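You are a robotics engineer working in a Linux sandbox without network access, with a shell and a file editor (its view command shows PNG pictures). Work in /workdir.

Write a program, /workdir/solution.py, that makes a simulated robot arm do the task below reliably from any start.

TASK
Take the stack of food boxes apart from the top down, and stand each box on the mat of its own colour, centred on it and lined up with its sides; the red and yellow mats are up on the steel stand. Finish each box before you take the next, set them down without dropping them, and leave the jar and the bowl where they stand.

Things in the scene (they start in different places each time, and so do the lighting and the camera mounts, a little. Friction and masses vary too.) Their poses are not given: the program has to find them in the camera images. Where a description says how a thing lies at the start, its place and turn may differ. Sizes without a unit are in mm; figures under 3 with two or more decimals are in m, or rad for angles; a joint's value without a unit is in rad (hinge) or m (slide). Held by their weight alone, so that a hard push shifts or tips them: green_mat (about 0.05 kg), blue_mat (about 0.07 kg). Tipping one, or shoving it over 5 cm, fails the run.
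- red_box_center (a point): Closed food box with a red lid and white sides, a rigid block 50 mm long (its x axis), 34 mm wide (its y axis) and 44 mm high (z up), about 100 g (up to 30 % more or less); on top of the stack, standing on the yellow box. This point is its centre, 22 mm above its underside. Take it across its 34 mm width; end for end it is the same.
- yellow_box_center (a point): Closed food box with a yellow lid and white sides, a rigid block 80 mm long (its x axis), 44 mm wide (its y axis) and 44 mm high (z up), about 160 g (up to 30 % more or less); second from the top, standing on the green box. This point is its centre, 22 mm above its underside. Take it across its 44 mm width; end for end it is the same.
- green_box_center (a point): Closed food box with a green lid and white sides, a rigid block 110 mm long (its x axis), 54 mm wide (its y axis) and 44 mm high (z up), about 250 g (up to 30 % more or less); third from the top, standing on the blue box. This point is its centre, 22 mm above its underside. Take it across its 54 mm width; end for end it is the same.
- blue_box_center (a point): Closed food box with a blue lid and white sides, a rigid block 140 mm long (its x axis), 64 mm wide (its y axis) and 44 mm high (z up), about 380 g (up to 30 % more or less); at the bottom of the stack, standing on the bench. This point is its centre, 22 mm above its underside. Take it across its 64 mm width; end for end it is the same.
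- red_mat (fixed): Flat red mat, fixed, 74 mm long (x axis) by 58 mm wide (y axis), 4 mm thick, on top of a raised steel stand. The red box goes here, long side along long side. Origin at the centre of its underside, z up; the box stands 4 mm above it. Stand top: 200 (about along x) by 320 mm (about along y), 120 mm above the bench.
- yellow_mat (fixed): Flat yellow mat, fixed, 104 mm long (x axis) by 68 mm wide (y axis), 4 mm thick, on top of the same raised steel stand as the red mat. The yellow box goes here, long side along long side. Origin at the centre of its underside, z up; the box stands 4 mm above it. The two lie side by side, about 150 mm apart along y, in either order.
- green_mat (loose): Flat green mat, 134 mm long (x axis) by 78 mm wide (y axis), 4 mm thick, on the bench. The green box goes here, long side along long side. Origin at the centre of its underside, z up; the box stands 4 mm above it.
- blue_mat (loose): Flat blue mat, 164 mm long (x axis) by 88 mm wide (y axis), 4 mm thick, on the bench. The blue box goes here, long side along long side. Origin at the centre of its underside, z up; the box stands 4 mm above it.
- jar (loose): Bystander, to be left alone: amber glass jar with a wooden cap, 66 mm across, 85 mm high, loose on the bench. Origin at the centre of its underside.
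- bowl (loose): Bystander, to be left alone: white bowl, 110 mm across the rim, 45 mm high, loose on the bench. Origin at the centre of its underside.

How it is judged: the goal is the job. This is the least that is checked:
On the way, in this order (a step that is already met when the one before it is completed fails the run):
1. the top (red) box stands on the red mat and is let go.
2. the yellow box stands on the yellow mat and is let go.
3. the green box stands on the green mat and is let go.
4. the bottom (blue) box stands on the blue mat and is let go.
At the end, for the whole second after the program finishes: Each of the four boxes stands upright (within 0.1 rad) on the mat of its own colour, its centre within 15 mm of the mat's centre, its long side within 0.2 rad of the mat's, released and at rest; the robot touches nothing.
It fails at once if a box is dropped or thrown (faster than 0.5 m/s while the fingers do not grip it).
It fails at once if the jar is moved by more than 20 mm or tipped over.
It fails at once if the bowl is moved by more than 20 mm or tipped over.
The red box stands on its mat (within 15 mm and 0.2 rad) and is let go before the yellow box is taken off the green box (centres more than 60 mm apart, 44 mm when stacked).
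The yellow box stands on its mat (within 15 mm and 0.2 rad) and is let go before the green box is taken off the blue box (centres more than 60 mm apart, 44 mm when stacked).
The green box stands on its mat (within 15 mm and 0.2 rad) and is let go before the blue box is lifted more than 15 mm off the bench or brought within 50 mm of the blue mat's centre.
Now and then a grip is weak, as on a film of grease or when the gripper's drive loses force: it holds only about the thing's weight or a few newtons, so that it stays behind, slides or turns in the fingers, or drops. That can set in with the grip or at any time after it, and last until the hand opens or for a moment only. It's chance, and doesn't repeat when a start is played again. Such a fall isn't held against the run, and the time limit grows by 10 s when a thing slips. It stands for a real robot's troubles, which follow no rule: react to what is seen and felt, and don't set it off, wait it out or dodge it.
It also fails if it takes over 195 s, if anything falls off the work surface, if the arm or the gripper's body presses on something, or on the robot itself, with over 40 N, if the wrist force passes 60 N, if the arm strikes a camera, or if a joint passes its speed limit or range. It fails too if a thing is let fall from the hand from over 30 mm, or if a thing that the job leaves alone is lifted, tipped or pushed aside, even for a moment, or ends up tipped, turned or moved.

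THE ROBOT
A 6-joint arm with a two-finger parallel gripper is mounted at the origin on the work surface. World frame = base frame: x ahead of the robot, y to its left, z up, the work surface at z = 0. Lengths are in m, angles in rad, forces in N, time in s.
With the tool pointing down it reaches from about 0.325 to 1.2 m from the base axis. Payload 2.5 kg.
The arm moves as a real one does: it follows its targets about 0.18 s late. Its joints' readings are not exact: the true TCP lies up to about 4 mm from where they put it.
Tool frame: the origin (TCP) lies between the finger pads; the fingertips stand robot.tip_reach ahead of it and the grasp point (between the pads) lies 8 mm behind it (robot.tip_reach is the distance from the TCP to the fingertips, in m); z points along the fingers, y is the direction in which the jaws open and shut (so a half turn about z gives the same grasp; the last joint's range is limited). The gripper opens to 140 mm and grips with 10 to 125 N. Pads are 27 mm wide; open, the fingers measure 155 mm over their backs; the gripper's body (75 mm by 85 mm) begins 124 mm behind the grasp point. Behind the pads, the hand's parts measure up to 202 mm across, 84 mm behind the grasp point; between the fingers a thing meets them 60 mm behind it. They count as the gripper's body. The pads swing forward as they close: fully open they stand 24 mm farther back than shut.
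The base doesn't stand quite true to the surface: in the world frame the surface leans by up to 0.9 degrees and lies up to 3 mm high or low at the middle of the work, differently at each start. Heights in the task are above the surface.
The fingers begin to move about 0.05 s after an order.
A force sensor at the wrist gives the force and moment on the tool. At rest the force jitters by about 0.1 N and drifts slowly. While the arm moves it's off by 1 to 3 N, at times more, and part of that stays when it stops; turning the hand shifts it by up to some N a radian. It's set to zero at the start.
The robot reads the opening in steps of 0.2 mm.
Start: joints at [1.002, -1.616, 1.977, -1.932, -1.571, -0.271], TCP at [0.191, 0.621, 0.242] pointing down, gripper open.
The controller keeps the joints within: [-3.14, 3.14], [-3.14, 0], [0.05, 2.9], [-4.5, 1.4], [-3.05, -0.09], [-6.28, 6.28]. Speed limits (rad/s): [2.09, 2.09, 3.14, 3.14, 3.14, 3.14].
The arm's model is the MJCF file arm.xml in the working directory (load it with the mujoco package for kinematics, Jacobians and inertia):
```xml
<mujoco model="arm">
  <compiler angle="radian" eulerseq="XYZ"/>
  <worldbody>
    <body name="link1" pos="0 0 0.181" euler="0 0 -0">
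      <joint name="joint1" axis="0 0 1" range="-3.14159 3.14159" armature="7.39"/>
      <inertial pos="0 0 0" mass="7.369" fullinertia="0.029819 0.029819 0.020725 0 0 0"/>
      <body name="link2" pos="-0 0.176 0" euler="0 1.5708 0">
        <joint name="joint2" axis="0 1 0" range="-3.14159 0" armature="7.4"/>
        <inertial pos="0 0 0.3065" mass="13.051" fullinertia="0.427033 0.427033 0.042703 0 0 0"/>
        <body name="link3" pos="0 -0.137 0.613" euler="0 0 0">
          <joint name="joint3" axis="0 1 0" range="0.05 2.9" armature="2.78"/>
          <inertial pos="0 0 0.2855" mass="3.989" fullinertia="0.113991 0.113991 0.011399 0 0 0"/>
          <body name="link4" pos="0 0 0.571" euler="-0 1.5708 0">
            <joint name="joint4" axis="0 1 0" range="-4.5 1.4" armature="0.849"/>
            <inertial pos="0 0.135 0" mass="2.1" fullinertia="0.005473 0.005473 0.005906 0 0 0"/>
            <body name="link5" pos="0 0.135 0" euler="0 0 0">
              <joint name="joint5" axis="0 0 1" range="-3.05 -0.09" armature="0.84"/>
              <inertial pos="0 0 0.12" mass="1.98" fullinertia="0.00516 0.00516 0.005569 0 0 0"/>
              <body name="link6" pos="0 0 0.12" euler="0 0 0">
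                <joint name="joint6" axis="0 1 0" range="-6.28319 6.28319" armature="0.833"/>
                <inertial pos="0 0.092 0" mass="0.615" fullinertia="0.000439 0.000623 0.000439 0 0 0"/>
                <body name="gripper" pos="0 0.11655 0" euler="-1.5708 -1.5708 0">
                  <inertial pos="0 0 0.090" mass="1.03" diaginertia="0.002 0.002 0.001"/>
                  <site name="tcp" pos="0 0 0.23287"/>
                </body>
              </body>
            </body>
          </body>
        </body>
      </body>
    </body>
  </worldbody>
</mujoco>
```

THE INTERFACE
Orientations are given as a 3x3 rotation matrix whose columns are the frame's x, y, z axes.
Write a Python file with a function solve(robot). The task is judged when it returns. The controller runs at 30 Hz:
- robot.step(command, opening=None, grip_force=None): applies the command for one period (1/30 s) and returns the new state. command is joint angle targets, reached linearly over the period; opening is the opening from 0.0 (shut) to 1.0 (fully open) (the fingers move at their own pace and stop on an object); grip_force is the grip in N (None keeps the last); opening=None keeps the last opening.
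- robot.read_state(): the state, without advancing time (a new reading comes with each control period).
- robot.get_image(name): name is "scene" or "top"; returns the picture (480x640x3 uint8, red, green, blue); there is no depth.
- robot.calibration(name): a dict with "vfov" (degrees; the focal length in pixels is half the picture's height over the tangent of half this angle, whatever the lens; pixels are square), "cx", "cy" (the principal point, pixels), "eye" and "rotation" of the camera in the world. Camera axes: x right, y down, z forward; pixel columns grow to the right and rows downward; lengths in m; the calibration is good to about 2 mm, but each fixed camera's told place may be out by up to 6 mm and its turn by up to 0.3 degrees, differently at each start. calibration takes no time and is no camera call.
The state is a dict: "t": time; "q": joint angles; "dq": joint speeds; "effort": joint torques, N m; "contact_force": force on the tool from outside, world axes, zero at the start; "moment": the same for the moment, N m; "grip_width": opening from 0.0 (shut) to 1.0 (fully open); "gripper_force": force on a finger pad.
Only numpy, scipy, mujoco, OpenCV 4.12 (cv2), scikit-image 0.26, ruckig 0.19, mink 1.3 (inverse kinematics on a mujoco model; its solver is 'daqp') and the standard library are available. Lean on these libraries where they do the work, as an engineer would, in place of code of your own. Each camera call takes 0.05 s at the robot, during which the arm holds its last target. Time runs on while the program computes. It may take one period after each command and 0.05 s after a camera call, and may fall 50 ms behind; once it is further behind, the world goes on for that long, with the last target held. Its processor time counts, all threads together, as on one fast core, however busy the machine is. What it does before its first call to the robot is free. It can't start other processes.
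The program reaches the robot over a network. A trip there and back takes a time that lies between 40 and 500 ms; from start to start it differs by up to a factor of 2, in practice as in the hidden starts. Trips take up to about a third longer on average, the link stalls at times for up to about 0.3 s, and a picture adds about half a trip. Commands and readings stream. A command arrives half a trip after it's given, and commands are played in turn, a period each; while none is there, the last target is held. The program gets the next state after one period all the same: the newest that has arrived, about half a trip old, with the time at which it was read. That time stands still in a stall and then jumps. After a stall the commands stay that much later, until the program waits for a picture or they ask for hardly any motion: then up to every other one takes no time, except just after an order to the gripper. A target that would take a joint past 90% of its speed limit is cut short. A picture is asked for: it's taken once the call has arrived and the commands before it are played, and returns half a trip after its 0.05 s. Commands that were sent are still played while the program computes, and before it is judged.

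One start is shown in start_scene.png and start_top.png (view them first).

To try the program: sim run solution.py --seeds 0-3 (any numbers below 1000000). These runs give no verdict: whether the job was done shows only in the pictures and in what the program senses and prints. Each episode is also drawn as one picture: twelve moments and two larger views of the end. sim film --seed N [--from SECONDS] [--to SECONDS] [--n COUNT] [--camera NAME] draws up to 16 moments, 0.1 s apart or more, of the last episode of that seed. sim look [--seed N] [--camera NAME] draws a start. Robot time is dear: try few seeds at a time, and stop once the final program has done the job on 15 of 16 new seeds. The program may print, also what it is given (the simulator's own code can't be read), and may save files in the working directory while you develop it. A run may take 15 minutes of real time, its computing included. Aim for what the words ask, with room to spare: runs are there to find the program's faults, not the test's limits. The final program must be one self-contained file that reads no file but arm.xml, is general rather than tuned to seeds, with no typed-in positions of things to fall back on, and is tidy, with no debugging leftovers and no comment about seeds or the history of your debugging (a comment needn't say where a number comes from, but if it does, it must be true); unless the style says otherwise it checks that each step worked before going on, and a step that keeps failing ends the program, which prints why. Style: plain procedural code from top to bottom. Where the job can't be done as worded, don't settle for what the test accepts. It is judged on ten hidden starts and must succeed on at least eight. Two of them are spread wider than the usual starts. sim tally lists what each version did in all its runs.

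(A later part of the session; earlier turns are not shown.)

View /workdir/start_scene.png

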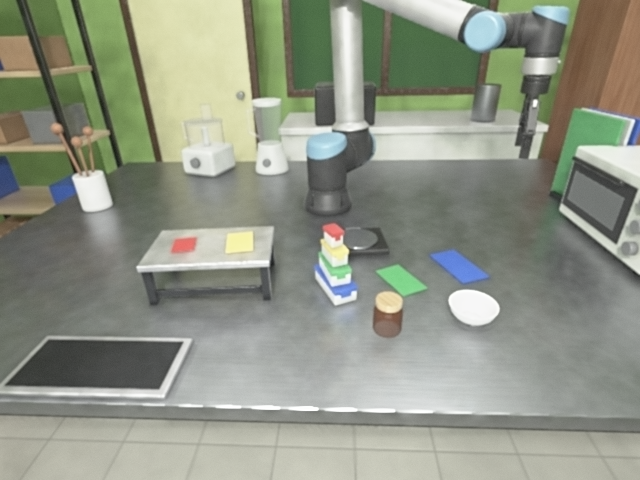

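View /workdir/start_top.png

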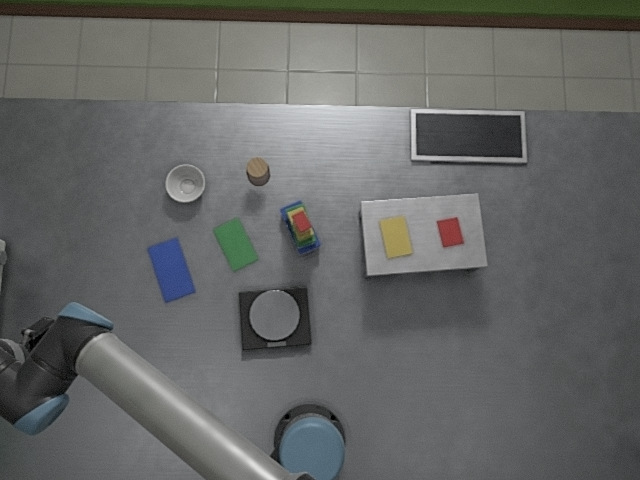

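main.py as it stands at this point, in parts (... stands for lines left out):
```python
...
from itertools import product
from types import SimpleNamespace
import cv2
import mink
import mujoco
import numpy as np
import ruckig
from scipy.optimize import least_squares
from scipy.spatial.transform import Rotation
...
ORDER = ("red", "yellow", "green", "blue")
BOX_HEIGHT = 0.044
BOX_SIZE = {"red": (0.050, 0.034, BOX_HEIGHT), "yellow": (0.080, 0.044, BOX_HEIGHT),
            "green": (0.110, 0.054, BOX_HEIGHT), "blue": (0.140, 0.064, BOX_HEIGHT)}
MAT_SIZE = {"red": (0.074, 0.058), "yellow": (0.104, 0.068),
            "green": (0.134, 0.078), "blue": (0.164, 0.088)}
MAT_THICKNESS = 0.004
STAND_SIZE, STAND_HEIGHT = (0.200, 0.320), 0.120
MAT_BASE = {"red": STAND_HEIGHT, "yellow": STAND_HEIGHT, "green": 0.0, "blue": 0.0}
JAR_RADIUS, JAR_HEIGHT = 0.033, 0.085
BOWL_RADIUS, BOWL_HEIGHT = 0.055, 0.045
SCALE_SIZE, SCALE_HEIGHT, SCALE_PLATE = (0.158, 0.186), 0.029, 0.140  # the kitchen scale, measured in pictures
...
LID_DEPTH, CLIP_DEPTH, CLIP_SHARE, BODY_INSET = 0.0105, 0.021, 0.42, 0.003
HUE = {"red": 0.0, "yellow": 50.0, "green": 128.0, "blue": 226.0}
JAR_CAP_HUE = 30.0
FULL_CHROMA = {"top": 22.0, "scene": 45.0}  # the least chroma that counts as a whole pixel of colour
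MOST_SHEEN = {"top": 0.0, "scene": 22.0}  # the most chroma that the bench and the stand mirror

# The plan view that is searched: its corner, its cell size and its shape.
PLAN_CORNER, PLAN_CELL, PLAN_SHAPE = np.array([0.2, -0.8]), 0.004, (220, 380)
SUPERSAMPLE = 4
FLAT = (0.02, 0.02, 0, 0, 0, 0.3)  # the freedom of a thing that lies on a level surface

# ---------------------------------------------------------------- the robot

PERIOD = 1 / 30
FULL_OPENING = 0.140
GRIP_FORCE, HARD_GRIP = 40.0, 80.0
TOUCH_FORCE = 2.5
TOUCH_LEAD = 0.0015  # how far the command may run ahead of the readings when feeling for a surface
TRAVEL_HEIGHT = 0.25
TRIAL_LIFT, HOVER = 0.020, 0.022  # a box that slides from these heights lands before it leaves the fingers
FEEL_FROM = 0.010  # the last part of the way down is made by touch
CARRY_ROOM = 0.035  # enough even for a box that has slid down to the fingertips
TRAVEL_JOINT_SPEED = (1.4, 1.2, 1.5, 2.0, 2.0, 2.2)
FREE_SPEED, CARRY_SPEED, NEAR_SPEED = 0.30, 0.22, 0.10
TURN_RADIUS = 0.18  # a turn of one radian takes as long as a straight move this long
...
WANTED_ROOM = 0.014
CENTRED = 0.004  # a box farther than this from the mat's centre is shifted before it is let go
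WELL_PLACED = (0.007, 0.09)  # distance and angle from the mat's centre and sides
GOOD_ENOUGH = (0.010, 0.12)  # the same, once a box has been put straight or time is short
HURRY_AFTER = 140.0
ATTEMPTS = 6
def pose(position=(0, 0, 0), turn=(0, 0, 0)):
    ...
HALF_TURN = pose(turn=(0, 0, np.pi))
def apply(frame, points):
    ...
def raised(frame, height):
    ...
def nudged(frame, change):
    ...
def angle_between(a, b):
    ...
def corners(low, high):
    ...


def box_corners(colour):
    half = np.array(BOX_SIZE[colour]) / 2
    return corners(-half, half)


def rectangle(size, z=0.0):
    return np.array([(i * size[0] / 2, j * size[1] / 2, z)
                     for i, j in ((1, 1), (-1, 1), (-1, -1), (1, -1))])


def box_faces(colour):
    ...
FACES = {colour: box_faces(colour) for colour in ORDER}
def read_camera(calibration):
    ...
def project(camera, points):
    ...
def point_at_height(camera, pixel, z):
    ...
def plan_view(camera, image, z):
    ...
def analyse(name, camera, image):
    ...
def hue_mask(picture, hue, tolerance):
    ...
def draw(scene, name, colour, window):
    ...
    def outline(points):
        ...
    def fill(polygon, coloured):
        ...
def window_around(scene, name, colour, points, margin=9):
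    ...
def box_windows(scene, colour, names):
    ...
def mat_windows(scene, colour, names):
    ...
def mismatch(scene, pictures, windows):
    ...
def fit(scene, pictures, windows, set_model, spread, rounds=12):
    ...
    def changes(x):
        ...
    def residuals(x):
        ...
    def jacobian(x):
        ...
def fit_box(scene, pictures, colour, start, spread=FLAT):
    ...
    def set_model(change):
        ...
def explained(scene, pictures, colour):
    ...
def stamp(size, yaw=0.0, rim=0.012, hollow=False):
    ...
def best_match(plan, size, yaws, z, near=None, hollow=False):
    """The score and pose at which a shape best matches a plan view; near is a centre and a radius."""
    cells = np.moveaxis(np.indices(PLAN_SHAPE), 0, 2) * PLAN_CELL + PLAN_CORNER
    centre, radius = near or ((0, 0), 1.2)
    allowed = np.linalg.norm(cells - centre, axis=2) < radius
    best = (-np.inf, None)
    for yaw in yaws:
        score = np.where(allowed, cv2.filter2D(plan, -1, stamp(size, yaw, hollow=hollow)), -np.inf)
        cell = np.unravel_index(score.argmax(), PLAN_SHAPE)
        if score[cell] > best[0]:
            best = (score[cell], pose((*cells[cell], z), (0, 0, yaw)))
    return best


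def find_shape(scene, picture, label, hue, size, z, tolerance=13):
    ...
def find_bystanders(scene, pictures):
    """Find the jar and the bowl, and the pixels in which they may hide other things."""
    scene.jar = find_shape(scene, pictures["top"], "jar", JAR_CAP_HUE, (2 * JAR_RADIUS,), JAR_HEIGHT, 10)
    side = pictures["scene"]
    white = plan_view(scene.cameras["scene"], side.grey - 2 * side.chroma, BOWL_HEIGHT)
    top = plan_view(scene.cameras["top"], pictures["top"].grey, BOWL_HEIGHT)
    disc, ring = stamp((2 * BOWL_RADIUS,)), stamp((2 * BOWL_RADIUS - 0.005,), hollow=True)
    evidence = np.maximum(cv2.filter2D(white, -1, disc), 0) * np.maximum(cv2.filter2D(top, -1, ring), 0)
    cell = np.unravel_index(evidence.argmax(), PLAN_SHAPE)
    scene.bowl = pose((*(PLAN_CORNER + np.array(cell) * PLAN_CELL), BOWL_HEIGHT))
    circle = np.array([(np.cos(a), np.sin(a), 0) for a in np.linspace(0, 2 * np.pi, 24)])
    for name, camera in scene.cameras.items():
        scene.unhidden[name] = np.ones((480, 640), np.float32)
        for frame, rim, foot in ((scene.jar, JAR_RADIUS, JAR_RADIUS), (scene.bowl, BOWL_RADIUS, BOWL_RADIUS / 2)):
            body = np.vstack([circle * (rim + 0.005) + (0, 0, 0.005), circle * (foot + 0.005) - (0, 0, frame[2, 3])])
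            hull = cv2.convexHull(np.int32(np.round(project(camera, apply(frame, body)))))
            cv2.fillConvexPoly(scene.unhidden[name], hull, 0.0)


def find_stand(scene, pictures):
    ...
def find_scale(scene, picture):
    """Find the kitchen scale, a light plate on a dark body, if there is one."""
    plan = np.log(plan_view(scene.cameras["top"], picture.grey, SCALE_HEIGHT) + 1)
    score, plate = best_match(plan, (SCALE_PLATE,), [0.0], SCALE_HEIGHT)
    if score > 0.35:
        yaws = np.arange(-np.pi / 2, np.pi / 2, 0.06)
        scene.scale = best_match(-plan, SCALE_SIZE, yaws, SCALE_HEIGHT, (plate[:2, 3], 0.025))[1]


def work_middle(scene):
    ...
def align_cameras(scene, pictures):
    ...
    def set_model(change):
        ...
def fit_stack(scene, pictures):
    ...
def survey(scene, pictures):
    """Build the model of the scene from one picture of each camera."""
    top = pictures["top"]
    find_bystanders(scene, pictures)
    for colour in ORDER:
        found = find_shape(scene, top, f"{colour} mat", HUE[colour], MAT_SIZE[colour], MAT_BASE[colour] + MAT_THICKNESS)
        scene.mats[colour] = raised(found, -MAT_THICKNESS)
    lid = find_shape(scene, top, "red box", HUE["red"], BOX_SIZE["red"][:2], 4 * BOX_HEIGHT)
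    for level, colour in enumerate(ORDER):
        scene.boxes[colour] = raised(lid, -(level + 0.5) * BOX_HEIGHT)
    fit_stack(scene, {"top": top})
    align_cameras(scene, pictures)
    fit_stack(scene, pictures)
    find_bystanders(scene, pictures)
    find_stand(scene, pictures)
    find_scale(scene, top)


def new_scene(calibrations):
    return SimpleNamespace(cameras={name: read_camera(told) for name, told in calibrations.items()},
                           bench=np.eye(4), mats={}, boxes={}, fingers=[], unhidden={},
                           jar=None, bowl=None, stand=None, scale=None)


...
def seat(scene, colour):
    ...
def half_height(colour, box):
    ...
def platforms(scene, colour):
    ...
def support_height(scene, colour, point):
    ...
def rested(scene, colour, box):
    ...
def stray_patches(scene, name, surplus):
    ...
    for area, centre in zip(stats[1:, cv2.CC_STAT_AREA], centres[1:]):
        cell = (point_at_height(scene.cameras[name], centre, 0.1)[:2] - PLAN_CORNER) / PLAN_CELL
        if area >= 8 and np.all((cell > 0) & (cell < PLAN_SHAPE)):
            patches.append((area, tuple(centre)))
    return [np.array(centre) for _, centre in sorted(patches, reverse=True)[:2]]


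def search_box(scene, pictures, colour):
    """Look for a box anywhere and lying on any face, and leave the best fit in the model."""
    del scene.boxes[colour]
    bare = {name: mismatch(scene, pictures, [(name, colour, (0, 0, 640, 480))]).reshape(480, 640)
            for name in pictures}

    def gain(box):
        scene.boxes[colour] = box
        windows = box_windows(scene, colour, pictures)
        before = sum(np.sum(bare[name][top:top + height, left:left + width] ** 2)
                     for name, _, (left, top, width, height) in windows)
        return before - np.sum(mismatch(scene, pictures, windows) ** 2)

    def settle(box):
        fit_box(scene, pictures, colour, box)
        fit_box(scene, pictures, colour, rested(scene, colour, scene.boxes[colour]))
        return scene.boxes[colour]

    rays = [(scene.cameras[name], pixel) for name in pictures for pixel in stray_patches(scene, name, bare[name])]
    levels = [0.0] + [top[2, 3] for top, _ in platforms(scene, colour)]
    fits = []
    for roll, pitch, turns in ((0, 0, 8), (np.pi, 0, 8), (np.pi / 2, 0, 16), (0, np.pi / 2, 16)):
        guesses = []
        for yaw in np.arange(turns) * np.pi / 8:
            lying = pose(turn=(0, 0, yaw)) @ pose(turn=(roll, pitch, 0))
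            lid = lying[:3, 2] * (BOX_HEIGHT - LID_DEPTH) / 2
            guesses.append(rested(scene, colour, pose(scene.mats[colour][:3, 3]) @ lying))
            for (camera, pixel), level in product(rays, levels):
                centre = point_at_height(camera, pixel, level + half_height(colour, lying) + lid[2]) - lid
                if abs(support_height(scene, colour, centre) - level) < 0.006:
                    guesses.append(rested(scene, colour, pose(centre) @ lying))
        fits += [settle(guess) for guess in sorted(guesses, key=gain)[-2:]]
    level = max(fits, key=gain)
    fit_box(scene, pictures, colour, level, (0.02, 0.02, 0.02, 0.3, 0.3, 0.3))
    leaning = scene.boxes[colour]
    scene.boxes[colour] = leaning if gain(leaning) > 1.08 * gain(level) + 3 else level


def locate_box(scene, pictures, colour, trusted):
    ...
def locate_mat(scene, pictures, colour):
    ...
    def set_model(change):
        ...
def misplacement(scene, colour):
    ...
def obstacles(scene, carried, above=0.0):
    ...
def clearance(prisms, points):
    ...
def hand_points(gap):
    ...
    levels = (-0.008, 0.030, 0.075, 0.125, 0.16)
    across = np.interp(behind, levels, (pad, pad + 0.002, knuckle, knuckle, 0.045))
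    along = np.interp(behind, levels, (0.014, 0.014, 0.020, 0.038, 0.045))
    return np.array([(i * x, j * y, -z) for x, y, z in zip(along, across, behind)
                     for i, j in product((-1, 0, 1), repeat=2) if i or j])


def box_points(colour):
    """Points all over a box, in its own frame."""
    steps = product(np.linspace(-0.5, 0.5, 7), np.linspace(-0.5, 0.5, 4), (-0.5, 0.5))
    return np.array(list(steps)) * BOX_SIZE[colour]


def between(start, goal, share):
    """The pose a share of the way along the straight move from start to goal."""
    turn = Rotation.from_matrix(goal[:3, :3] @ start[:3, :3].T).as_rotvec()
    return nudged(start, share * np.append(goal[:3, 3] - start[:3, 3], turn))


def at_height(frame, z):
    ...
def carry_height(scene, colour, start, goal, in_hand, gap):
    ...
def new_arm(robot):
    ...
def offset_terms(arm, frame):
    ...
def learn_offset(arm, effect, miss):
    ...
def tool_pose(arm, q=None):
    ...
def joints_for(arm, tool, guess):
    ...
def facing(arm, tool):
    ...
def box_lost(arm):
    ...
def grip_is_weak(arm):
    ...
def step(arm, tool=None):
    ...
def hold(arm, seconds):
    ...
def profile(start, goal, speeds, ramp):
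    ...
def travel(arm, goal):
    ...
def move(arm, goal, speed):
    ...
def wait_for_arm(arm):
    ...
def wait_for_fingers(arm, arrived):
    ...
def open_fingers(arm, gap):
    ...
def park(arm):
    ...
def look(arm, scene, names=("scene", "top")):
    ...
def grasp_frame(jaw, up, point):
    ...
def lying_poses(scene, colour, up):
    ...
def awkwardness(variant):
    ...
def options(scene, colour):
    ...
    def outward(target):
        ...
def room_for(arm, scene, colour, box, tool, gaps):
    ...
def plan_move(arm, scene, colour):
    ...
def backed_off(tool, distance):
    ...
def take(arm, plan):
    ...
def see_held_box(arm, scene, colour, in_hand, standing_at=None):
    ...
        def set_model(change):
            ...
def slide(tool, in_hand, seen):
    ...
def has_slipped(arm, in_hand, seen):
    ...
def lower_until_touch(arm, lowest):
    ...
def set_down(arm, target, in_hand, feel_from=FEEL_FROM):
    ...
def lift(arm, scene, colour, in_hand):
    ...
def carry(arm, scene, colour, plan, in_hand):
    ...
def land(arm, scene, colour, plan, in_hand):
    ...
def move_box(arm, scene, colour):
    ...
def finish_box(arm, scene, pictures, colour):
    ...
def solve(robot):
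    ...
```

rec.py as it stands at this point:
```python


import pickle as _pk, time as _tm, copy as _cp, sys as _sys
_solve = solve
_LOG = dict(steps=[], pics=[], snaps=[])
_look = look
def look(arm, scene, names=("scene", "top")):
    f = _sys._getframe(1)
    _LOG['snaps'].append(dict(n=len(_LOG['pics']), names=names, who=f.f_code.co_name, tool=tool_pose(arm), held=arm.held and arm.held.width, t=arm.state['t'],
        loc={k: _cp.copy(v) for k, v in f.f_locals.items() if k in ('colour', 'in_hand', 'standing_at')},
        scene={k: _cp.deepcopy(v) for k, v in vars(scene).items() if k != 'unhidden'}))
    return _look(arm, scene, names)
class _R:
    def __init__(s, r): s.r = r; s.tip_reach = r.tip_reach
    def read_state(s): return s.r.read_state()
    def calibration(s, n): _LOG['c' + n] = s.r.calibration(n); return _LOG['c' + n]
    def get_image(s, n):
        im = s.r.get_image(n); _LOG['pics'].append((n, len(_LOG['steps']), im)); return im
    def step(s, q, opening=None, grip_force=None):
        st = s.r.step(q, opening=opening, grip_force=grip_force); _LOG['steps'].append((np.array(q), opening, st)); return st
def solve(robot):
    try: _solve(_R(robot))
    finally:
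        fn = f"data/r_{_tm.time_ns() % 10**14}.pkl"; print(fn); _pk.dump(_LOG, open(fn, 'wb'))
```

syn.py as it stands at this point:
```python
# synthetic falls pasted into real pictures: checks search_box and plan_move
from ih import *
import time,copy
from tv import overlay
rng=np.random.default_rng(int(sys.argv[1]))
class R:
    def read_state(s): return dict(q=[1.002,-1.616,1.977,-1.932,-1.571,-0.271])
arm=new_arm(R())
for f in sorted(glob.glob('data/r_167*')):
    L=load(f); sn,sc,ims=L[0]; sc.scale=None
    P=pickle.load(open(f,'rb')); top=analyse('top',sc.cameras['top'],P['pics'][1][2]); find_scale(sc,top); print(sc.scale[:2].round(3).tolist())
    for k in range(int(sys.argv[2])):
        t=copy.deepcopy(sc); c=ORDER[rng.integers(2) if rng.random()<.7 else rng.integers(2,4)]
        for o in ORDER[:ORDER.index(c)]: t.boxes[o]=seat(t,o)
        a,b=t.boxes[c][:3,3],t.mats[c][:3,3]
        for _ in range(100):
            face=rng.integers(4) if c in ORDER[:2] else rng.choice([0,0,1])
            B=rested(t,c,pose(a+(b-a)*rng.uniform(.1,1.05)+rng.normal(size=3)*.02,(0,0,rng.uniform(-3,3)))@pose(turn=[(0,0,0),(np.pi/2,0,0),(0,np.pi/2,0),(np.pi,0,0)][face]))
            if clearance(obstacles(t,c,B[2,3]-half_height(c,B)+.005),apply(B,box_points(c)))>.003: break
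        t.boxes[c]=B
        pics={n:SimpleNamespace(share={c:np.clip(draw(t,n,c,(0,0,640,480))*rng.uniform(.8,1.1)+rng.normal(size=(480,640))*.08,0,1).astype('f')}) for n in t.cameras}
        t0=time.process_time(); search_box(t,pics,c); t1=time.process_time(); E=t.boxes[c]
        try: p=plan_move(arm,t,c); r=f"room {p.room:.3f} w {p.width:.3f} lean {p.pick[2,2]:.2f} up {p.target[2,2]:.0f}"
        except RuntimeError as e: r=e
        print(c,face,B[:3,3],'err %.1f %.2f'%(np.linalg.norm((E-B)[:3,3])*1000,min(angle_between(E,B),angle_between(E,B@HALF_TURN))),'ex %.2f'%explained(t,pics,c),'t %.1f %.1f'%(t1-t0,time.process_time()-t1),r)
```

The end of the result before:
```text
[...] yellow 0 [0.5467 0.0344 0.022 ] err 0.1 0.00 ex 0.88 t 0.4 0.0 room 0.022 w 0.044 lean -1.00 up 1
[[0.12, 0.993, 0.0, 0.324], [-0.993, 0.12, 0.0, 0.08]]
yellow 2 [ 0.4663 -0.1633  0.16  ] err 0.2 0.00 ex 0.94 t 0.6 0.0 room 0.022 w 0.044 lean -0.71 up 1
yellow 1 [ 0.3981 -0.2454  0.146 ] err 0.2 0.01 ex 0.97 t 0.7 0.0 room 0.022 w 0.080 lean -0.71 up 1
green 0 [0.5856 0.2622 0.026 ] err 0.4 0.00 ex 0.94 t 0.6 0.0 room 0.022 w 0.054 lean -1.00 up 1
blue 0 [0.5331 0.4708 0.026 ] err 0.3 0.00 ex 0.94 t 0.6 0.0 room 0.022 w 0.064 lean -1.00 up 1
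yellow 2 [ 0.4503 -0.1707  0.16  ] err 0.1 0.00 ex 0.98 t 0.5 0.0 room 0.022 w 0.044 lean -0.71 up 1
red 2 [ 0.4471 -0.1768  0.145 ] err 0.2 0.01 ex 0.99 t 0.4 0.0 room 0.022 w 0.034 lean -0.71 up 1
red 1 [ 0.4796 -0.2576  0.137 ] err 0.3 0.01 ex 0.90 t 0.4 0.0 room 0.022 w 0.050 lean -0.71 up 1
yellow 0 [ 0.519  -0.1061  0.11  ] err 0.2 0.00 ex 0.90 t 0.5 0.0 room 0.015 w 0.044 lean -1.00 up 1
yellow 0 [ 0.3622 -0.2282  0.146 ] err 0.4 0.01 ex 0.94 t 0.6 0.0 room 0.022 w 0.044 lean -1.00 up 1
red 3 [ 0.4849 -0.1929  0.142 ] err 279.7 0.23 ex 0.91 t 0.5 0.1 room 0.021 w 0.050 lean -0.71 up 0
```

```bash
cd /workdir; python3 - <<'E'
s=open('main.py').read()
def rep(a,b):
    global s
    assert s.count(a)==1,(s.count(a),a); s=s.replace(a,b)
rep('''        yaws = np.arange(-np.pi / 2, np.pi / 2, 0.06)
        scene.scale = best_match(-plan, SCALE_SIZE, yaws, SCALE_HEIGHT, (plate[:2, 3], 0.025))[1]
''','''        distance = np.linalg.norm(PLAN_POINTS - plate[:2, 3], axis=2) - SCALE_PLATE / 2
        body = np.percentile(plan[(distance > 0) & (distance < 0.02)], 30)
        dark = np.float32((plan < body + 0.25) | (distance < 0.004))
        yaws = np.arange(-np.pi / 2, np.pi / 2, 0.06)
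        scene.scale = best_match(dark, SCALE_SIZE, yaws, SCALE_HEIGHT, (plate[:2, 3], 0.025))[1]
''')
rep("SUPERSAMPLE = 4\n","PLAN_POINTS = np.moveaxis(np.indices(PLAN_SHAPE), 0, 2) * PLAN_CELL + PLAN_CORNER\nSUPERSAMPLE = 4\n")
rep("    cells = np.moveaxis(np.indices(PLAN_SHAPE), 0, 2) * PLAN_CELL + PLAN_CORNER\n","")
rep("norm(cells - centre","norm(PLAN_POINTS - centre"); rep("pose((*cells[cell], z)","pose((*PLAN_POINTS[cell], z)")
rep("pose((*(PLAN_CORNER + np.array(cell) * PLAN_CELL), BOWL_HEIGHT))","pose((*PLAN_POINTS[cell], BOWL_HEIGHT))")
rep('''def search_box(scene, pictures, colour):
''','''def search_box(scene, pictures, colour):
''')
rep('''    def gain(box):
        scene.boxes[colour] = box
''','''    # A box that lies on its lid shows little colour, but it changes the top picture.
    changed = cv2.blur(np.abs(pictures["top"].grey - scene.first_top), (3, 3)) > 10

    def gain(box):
        scene.boxes[colour] = box
        column, row = np.clip(project(scene.cameras["top"], apply(box, box_points(colour))), 0, (639, 479)).T
        cue = 15 * changed[row.astype(int), column.astype(int)].mean()
''')
rep("return before - np.sum(mismatch(scene, pictures, windows) ** 2)","return cue + before - np.sum(mismatch(scene, pictures, windows) ** 2)")
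rep('''    top = pictures["top"]
''','''    top = pictures["top"]
    scene.first_top = top.grey
''')
rep("stand=None, scale=None)","stand=None, scale=None, first_top=None)")
rep("sorted(guesses, key=gain)[-2:]","sorted(guesses, key=gain)[-4:]")
# box_points is needed earlier
i=s.index("def box_points"); j=s.index("def between"); blk=s[i:j]; s=s[:i]+s[j:]
rep("def rectangle(",blk+"def rectangle(")
open('main.py','w').write(s)
E
sed -i "s/if k != 'unhidden'/if k not in ('unhidden','first_top')/" rec.py
cat > topple.py <<'E'


_finish = finish_box
_options = options
def finish_box(arm, scene, pictures, colour):
    """Test only: lay the box down toppled first, then let the real program recover."""
    global options
    x, y, z = np.eye(3)
    which = int(scene.mats["red"][0, 3] * 1e6) % 2 if MODE is None else MODE
    script = [dict(red=[y], yellow=[x]), dict(red=[y, -z], green=[y])][which].get(colour, [])
    locate_box(scene, pictures, colour, trusted=True)
    for new_up in script:
        box = scene.boxes[colour]
        up = max((x, -x, y, -y, z, -z), key=lambda a: box[2, :3] @ a)
        if up @ new_up != 0: break
        pr = obstacles(scene, colour) + [(raised(m, .05), np.array(MAT_SIZE[c]) / 2, 0) for c, m in scene.mats.items() if c != colour]
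        spots = sorted(product(np.arange(.55, .8, .02), np.arange(-.15, .4, .02)), key=lambda p: -clearance(pr, np.array([[*p, .01]])))
        def opts(scene, colour):
            lying = pose(turn=Rotation.align_vectors([(0, 0, 1)], [new_up])[0].as_rotvec())
            for p in spots[:20:4]:
                ts = [rested(scene, colour, pose((*p, 0), (0, 0, a)) @ lying) for a in np.arange(.3, 6.5, .8)]
                for t in sorted(ts, key=lambda t: angle_between(t, box)):
                    yield grasp_frame(np.cross(up, new_up), (up + new_up) / 2 ** .5, .01 * (up + new_up)), t
        options = opts
        print("TEST topple", colour, new_up, move_box(arm, scene, colour))
        options = _options
        want = scene.boxes[colour]
        pictures = look(arm, scene)
        scene.boxes[colour] = box
        locate_box(scene, pictures, colour, trusted=False)
        print("TEST found", ((scene.boxes[colour] - want)[:3, 3] * 1000).round(1), scene.boxes[colour][2, :3].round(2), explained(scene, pictures, colour))
    return _finish(arm, scene, pictures, colour)
E
cat main.py rec.py > dev.py; sed -i 's/pics={n:SimpleNamespace(share/t.first_top=np.zeros((480,640),"f"); pics={n:SimpleNamespace(grey=cv2.fillConvexPoly(np.zeros((480,640),"f"),cv2.convexHull(np.int32(project(t.cameras[n],apply(B,box_corners(c))))),50),share/' syn.py; OMP_NUM_THREADS=1 python3 syn.py 0 10 | awk '/^\[/ || / 3 \[/'
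(cat main.py topple.py; echo MODE=0; cat rec.py) > t0.py; (cat main.py topple.py; echo MODE=1; cat rec.py) > t1.py; sim run t0.py --seeds 2; sim run t1.py --seeds 8
```

```text
[[0.994, -0.109, 0.0, 0.316], [0.109, 0.994, 0.0, 0.1]]
yellow 3 [ 0.5597 -0.031   0.026 ] err 0.1 0.02 ex 0.90 t 1.0 0.0 room 0.022 w 0.080 lean -0.71 up 0
[[0.994, -0.109, 0.0, 0.324], [0.109, 0.994, 0.0, 0.104]]
red 3 [ 0.5604 -0.0811  0.022 ] err 0.1 0.01 ex 0.92 t 1.0 0.0 room 0.022 w 0.050 lean -0.71 up 0
yellow 3 [ 0.526  -0.1797  0.022 ] err 0.2 0.00 ex 0.89 t 0.9 0.2 room 0.022 w 0.044 lean -0.71 up 0
[[0.994, -0.109, 0.0, 0.316], [0.109, 0.994, 0.0, 0.1]]
[[0.994, -0.109, 0.0, 0.316], [0.109, 0.994, 0.0, 0.108]]
red 3 [ 0.4849 -0.1929  0.142 ] err 279.7 0.23 ex 0.91 t 0.9 0.1 room 0.021 w 0.050 lean -0.71 up 0
seed 2: stopped at 15.64 s: the arm or the gripper's body pressed on something with over 40 N (arm wrist1 on stand_c0) (15.64 s, 2.75 s of it while the program computed)
  peaks (forces smoothed over 0.04 s; joint_speed as a share of its limit): {'wrist_N': 16.73, 'joint_speed': 0.63}
  printed:
    red room 0.022 0.094 0.094 [0.    0.    0.014] -0.71
     lift 8.675 (array([-0.1,  3.8,  1.8]), 0.0) 40 False
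     across [6.] [-2.  -0.1 -2.6  2.6  0.2  3.4]
     hover 14.7167 (array([-2.7,  0.4,  2.6]), 0.57) 40 False
    data/r_17175546579017.pkl
seed 2 drawn, picture: /workdir/pics/film_11_2.png
1 run
seed 8: stopped at 195.01 s: out of time (195.01 s, 7.12 s of it while the program computed)
  peaks (forces smoothed over 0.04 s; joint_speed as a share of its limit): {'wrist_N': 39.19, 'joint_speed': 0.67}
  printed:
    red room 0.022 0.094 0.094 [0.    0.    0.014] -0.71
     lift 8.1917 (array([0.2, 0.1, 0. ]), 0.0) 40 False
     across [0.5] [-0.3  0.1 -0.3 -0.1  0.  -0.1]
     hover 14.1417 (array([ 10.1,   1.5, -12.5]), 0.47) 40 False
    TEST topple red [0. 1. 0.] the grip was weak at the mat
    TEST found [  1.1 -14.7 -37.9] [0. 1. 0.] 1.1087518
    red room 0.022 0.094 0.094 [-0.     0.     0.014] 0.71
     lift 45.8333 (array([ 3.9, -2.9, -2.4]), 0.0) 41 False
     across [2.9] [ 1.1  2.5 -2.4  0.8  0.9 -0.6]
     hover 49.825 (array([4.1, 6.7, 0.8]), 0.0) 41 False
     down 55.4 dz -1.6 [ 8.6 -4.5  0. ]
     offset [-1.4  0.  -1.1  8.4  5.8 -1.1]
     down 58.7667 dz -1.6 [ 2.3 -0.  -0. ]
    TEST topple red [-0. -0. -1.] None
    TEST found [ 1.9 -0.3  0. ] [ 0.  0. -1.] 0.9470685
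    red room 0.022 0.094 0.094 [ 0.003 -0.     0.011] 0.71
     lift 71.1 (array([-0.1,  0.5,  0.6]), 0.0) 40 False
     across [0.1] [-1.4  0.  -1.1  8.4  5.8 -1.1]
     hover 75.8667 (array([ 1.8, -3.9, -2.1]), 0.0) 40 False
     down 80.625 dz 0.2 [-4.2 -0.4  0. ]
     offset [ 1.1 -4.9 -6.   6.4  8.7  1.8]
     down 83.775 dz 0.2 [-1.4 -1.5  0. ]
    red box: 6.0 mm and 2.06 rad off its mat at 88 s
       [-1.2 -3.1 -5. ] [-0.  1.  0.] 0.9066394
    red room 0.022 0.094 0.094 [0.003 0.    0.011] -0.71
     lift 94.6167 (array([-0.1, -0. , -0.1]), 0.0) 40 False
     across [0.1] [ 1.1 -4.9 -5.9  6.5  8.7  1.8]
     hover 99.0583 (array([-3.5,  0.6,  2.8]), 0.0) 40 False
     down 103.1583 dz 4.0 [-1.8 -0.9  0. ]
     offset [ 2.3 -5.9 -7.   6.4  7.6  1.1]
    red box: 1.0 mm and 0.02 rad off its mat at 107 s
       [-0.9  0.4  0. ] [-0.  0.  1.] 0.92911875
    yellow room 0.022 0.088 0.088 [-0.  0.  0.] -1.0
     lift 112.7833 (array([ 0.7, -0.2,  0.4]), 0.0) 40 False
     across [0.2] [ 2.3 -5.9 -7.1  6.4  7.5  1.3]
     hover 119.4917 (array([-0.2,  0.5, -1. ]), 0.0) 40 False
     down 124.0 dz -0.5 [-4.6 -2.3  0. ]
     offset [  1.9  -6.6 -11.4   7.1   5.9  -1.2]
     down 127.1083 dz -0.5 [-0. -0.  0.]
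    yellow box: 0.0 mm and 0.00 rad off its mat at 131 s
       [-0. -0.  0.] [ 0. -0.  1.] 0.92938614
    green room 0.015 0.14 0.14 [0.    0.    0.014] -0.71
     lift 137.2667 (array([1.6, 1.4, 1.4]), 0.0) 45 False
     across [5.4] [ -0.8  -5.6 -12.6   7.    6.4  -2. ]
     hover 142.6667 (array([-6.4, -9. ,  9.2]), 0.0) 45 False
     down 147.125 dz 5.7 [4.1 3.3 0. ]
     offset [  0.7  -2.2 -12.5   7.    4.8  -1.7]
     down 150.4083 dz 5.7 [-0.2 -0.2 -0. ]
    TEST topple green [0. 1. 0.] None
    TEST found [ 3.8 -0.8 -0. ] [0. 1. 0.] 1.059457
    green room 0.015 0.14 0.14 [0.003 0.    0.011] -0.71
     lift 162.7083 (array([4.2, 8.6, 6.8]), 0.0) 45 False
     across [-1.4] [  0.3  -2.7 -12.5   6.9   4.6  -1.7]
     hover 166.7583 (array([ 0.9, -5.2, -1.4]), 0.0) 45 False
     down 171.3167 dz 0.8 [-5.3  0.7  0. ]
     offset [  0.9  -3.3 -12.4   5.    6.5  -2.2]
     down 174.4333 dz 0.9 [-0.1 -0.2  0. ]
    green box: 1.4 mm and 0.01 rad off its mat at 178 s
       [-1.3  0.3  0. ] [ 0. -0.  1.] 0.97004014
    blue room 0.022 0.108 0.108 [ 0. -0.  0.] -1.0
     lift 184.7417 (array([ 0.5,  2. , -0.5]), 0.0) 41 False
     across [1.6] [  0.7  -3.3 -12.5   5.8   6.5  -1.5]
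     hover 187.4583 (array([0.8, 2.9, 0.7]), 0.0) 41 False
     down 191.7917 dz 0.8 [-1.9  1.5  0. ]
     offset [  0.6  -3.3 -12.3   6.1   6.6  -1.1]
    data/r_17303844218672.pkl
seed 8 drawn, picture: /workdir/pics/film_12_8.png
1 run
```

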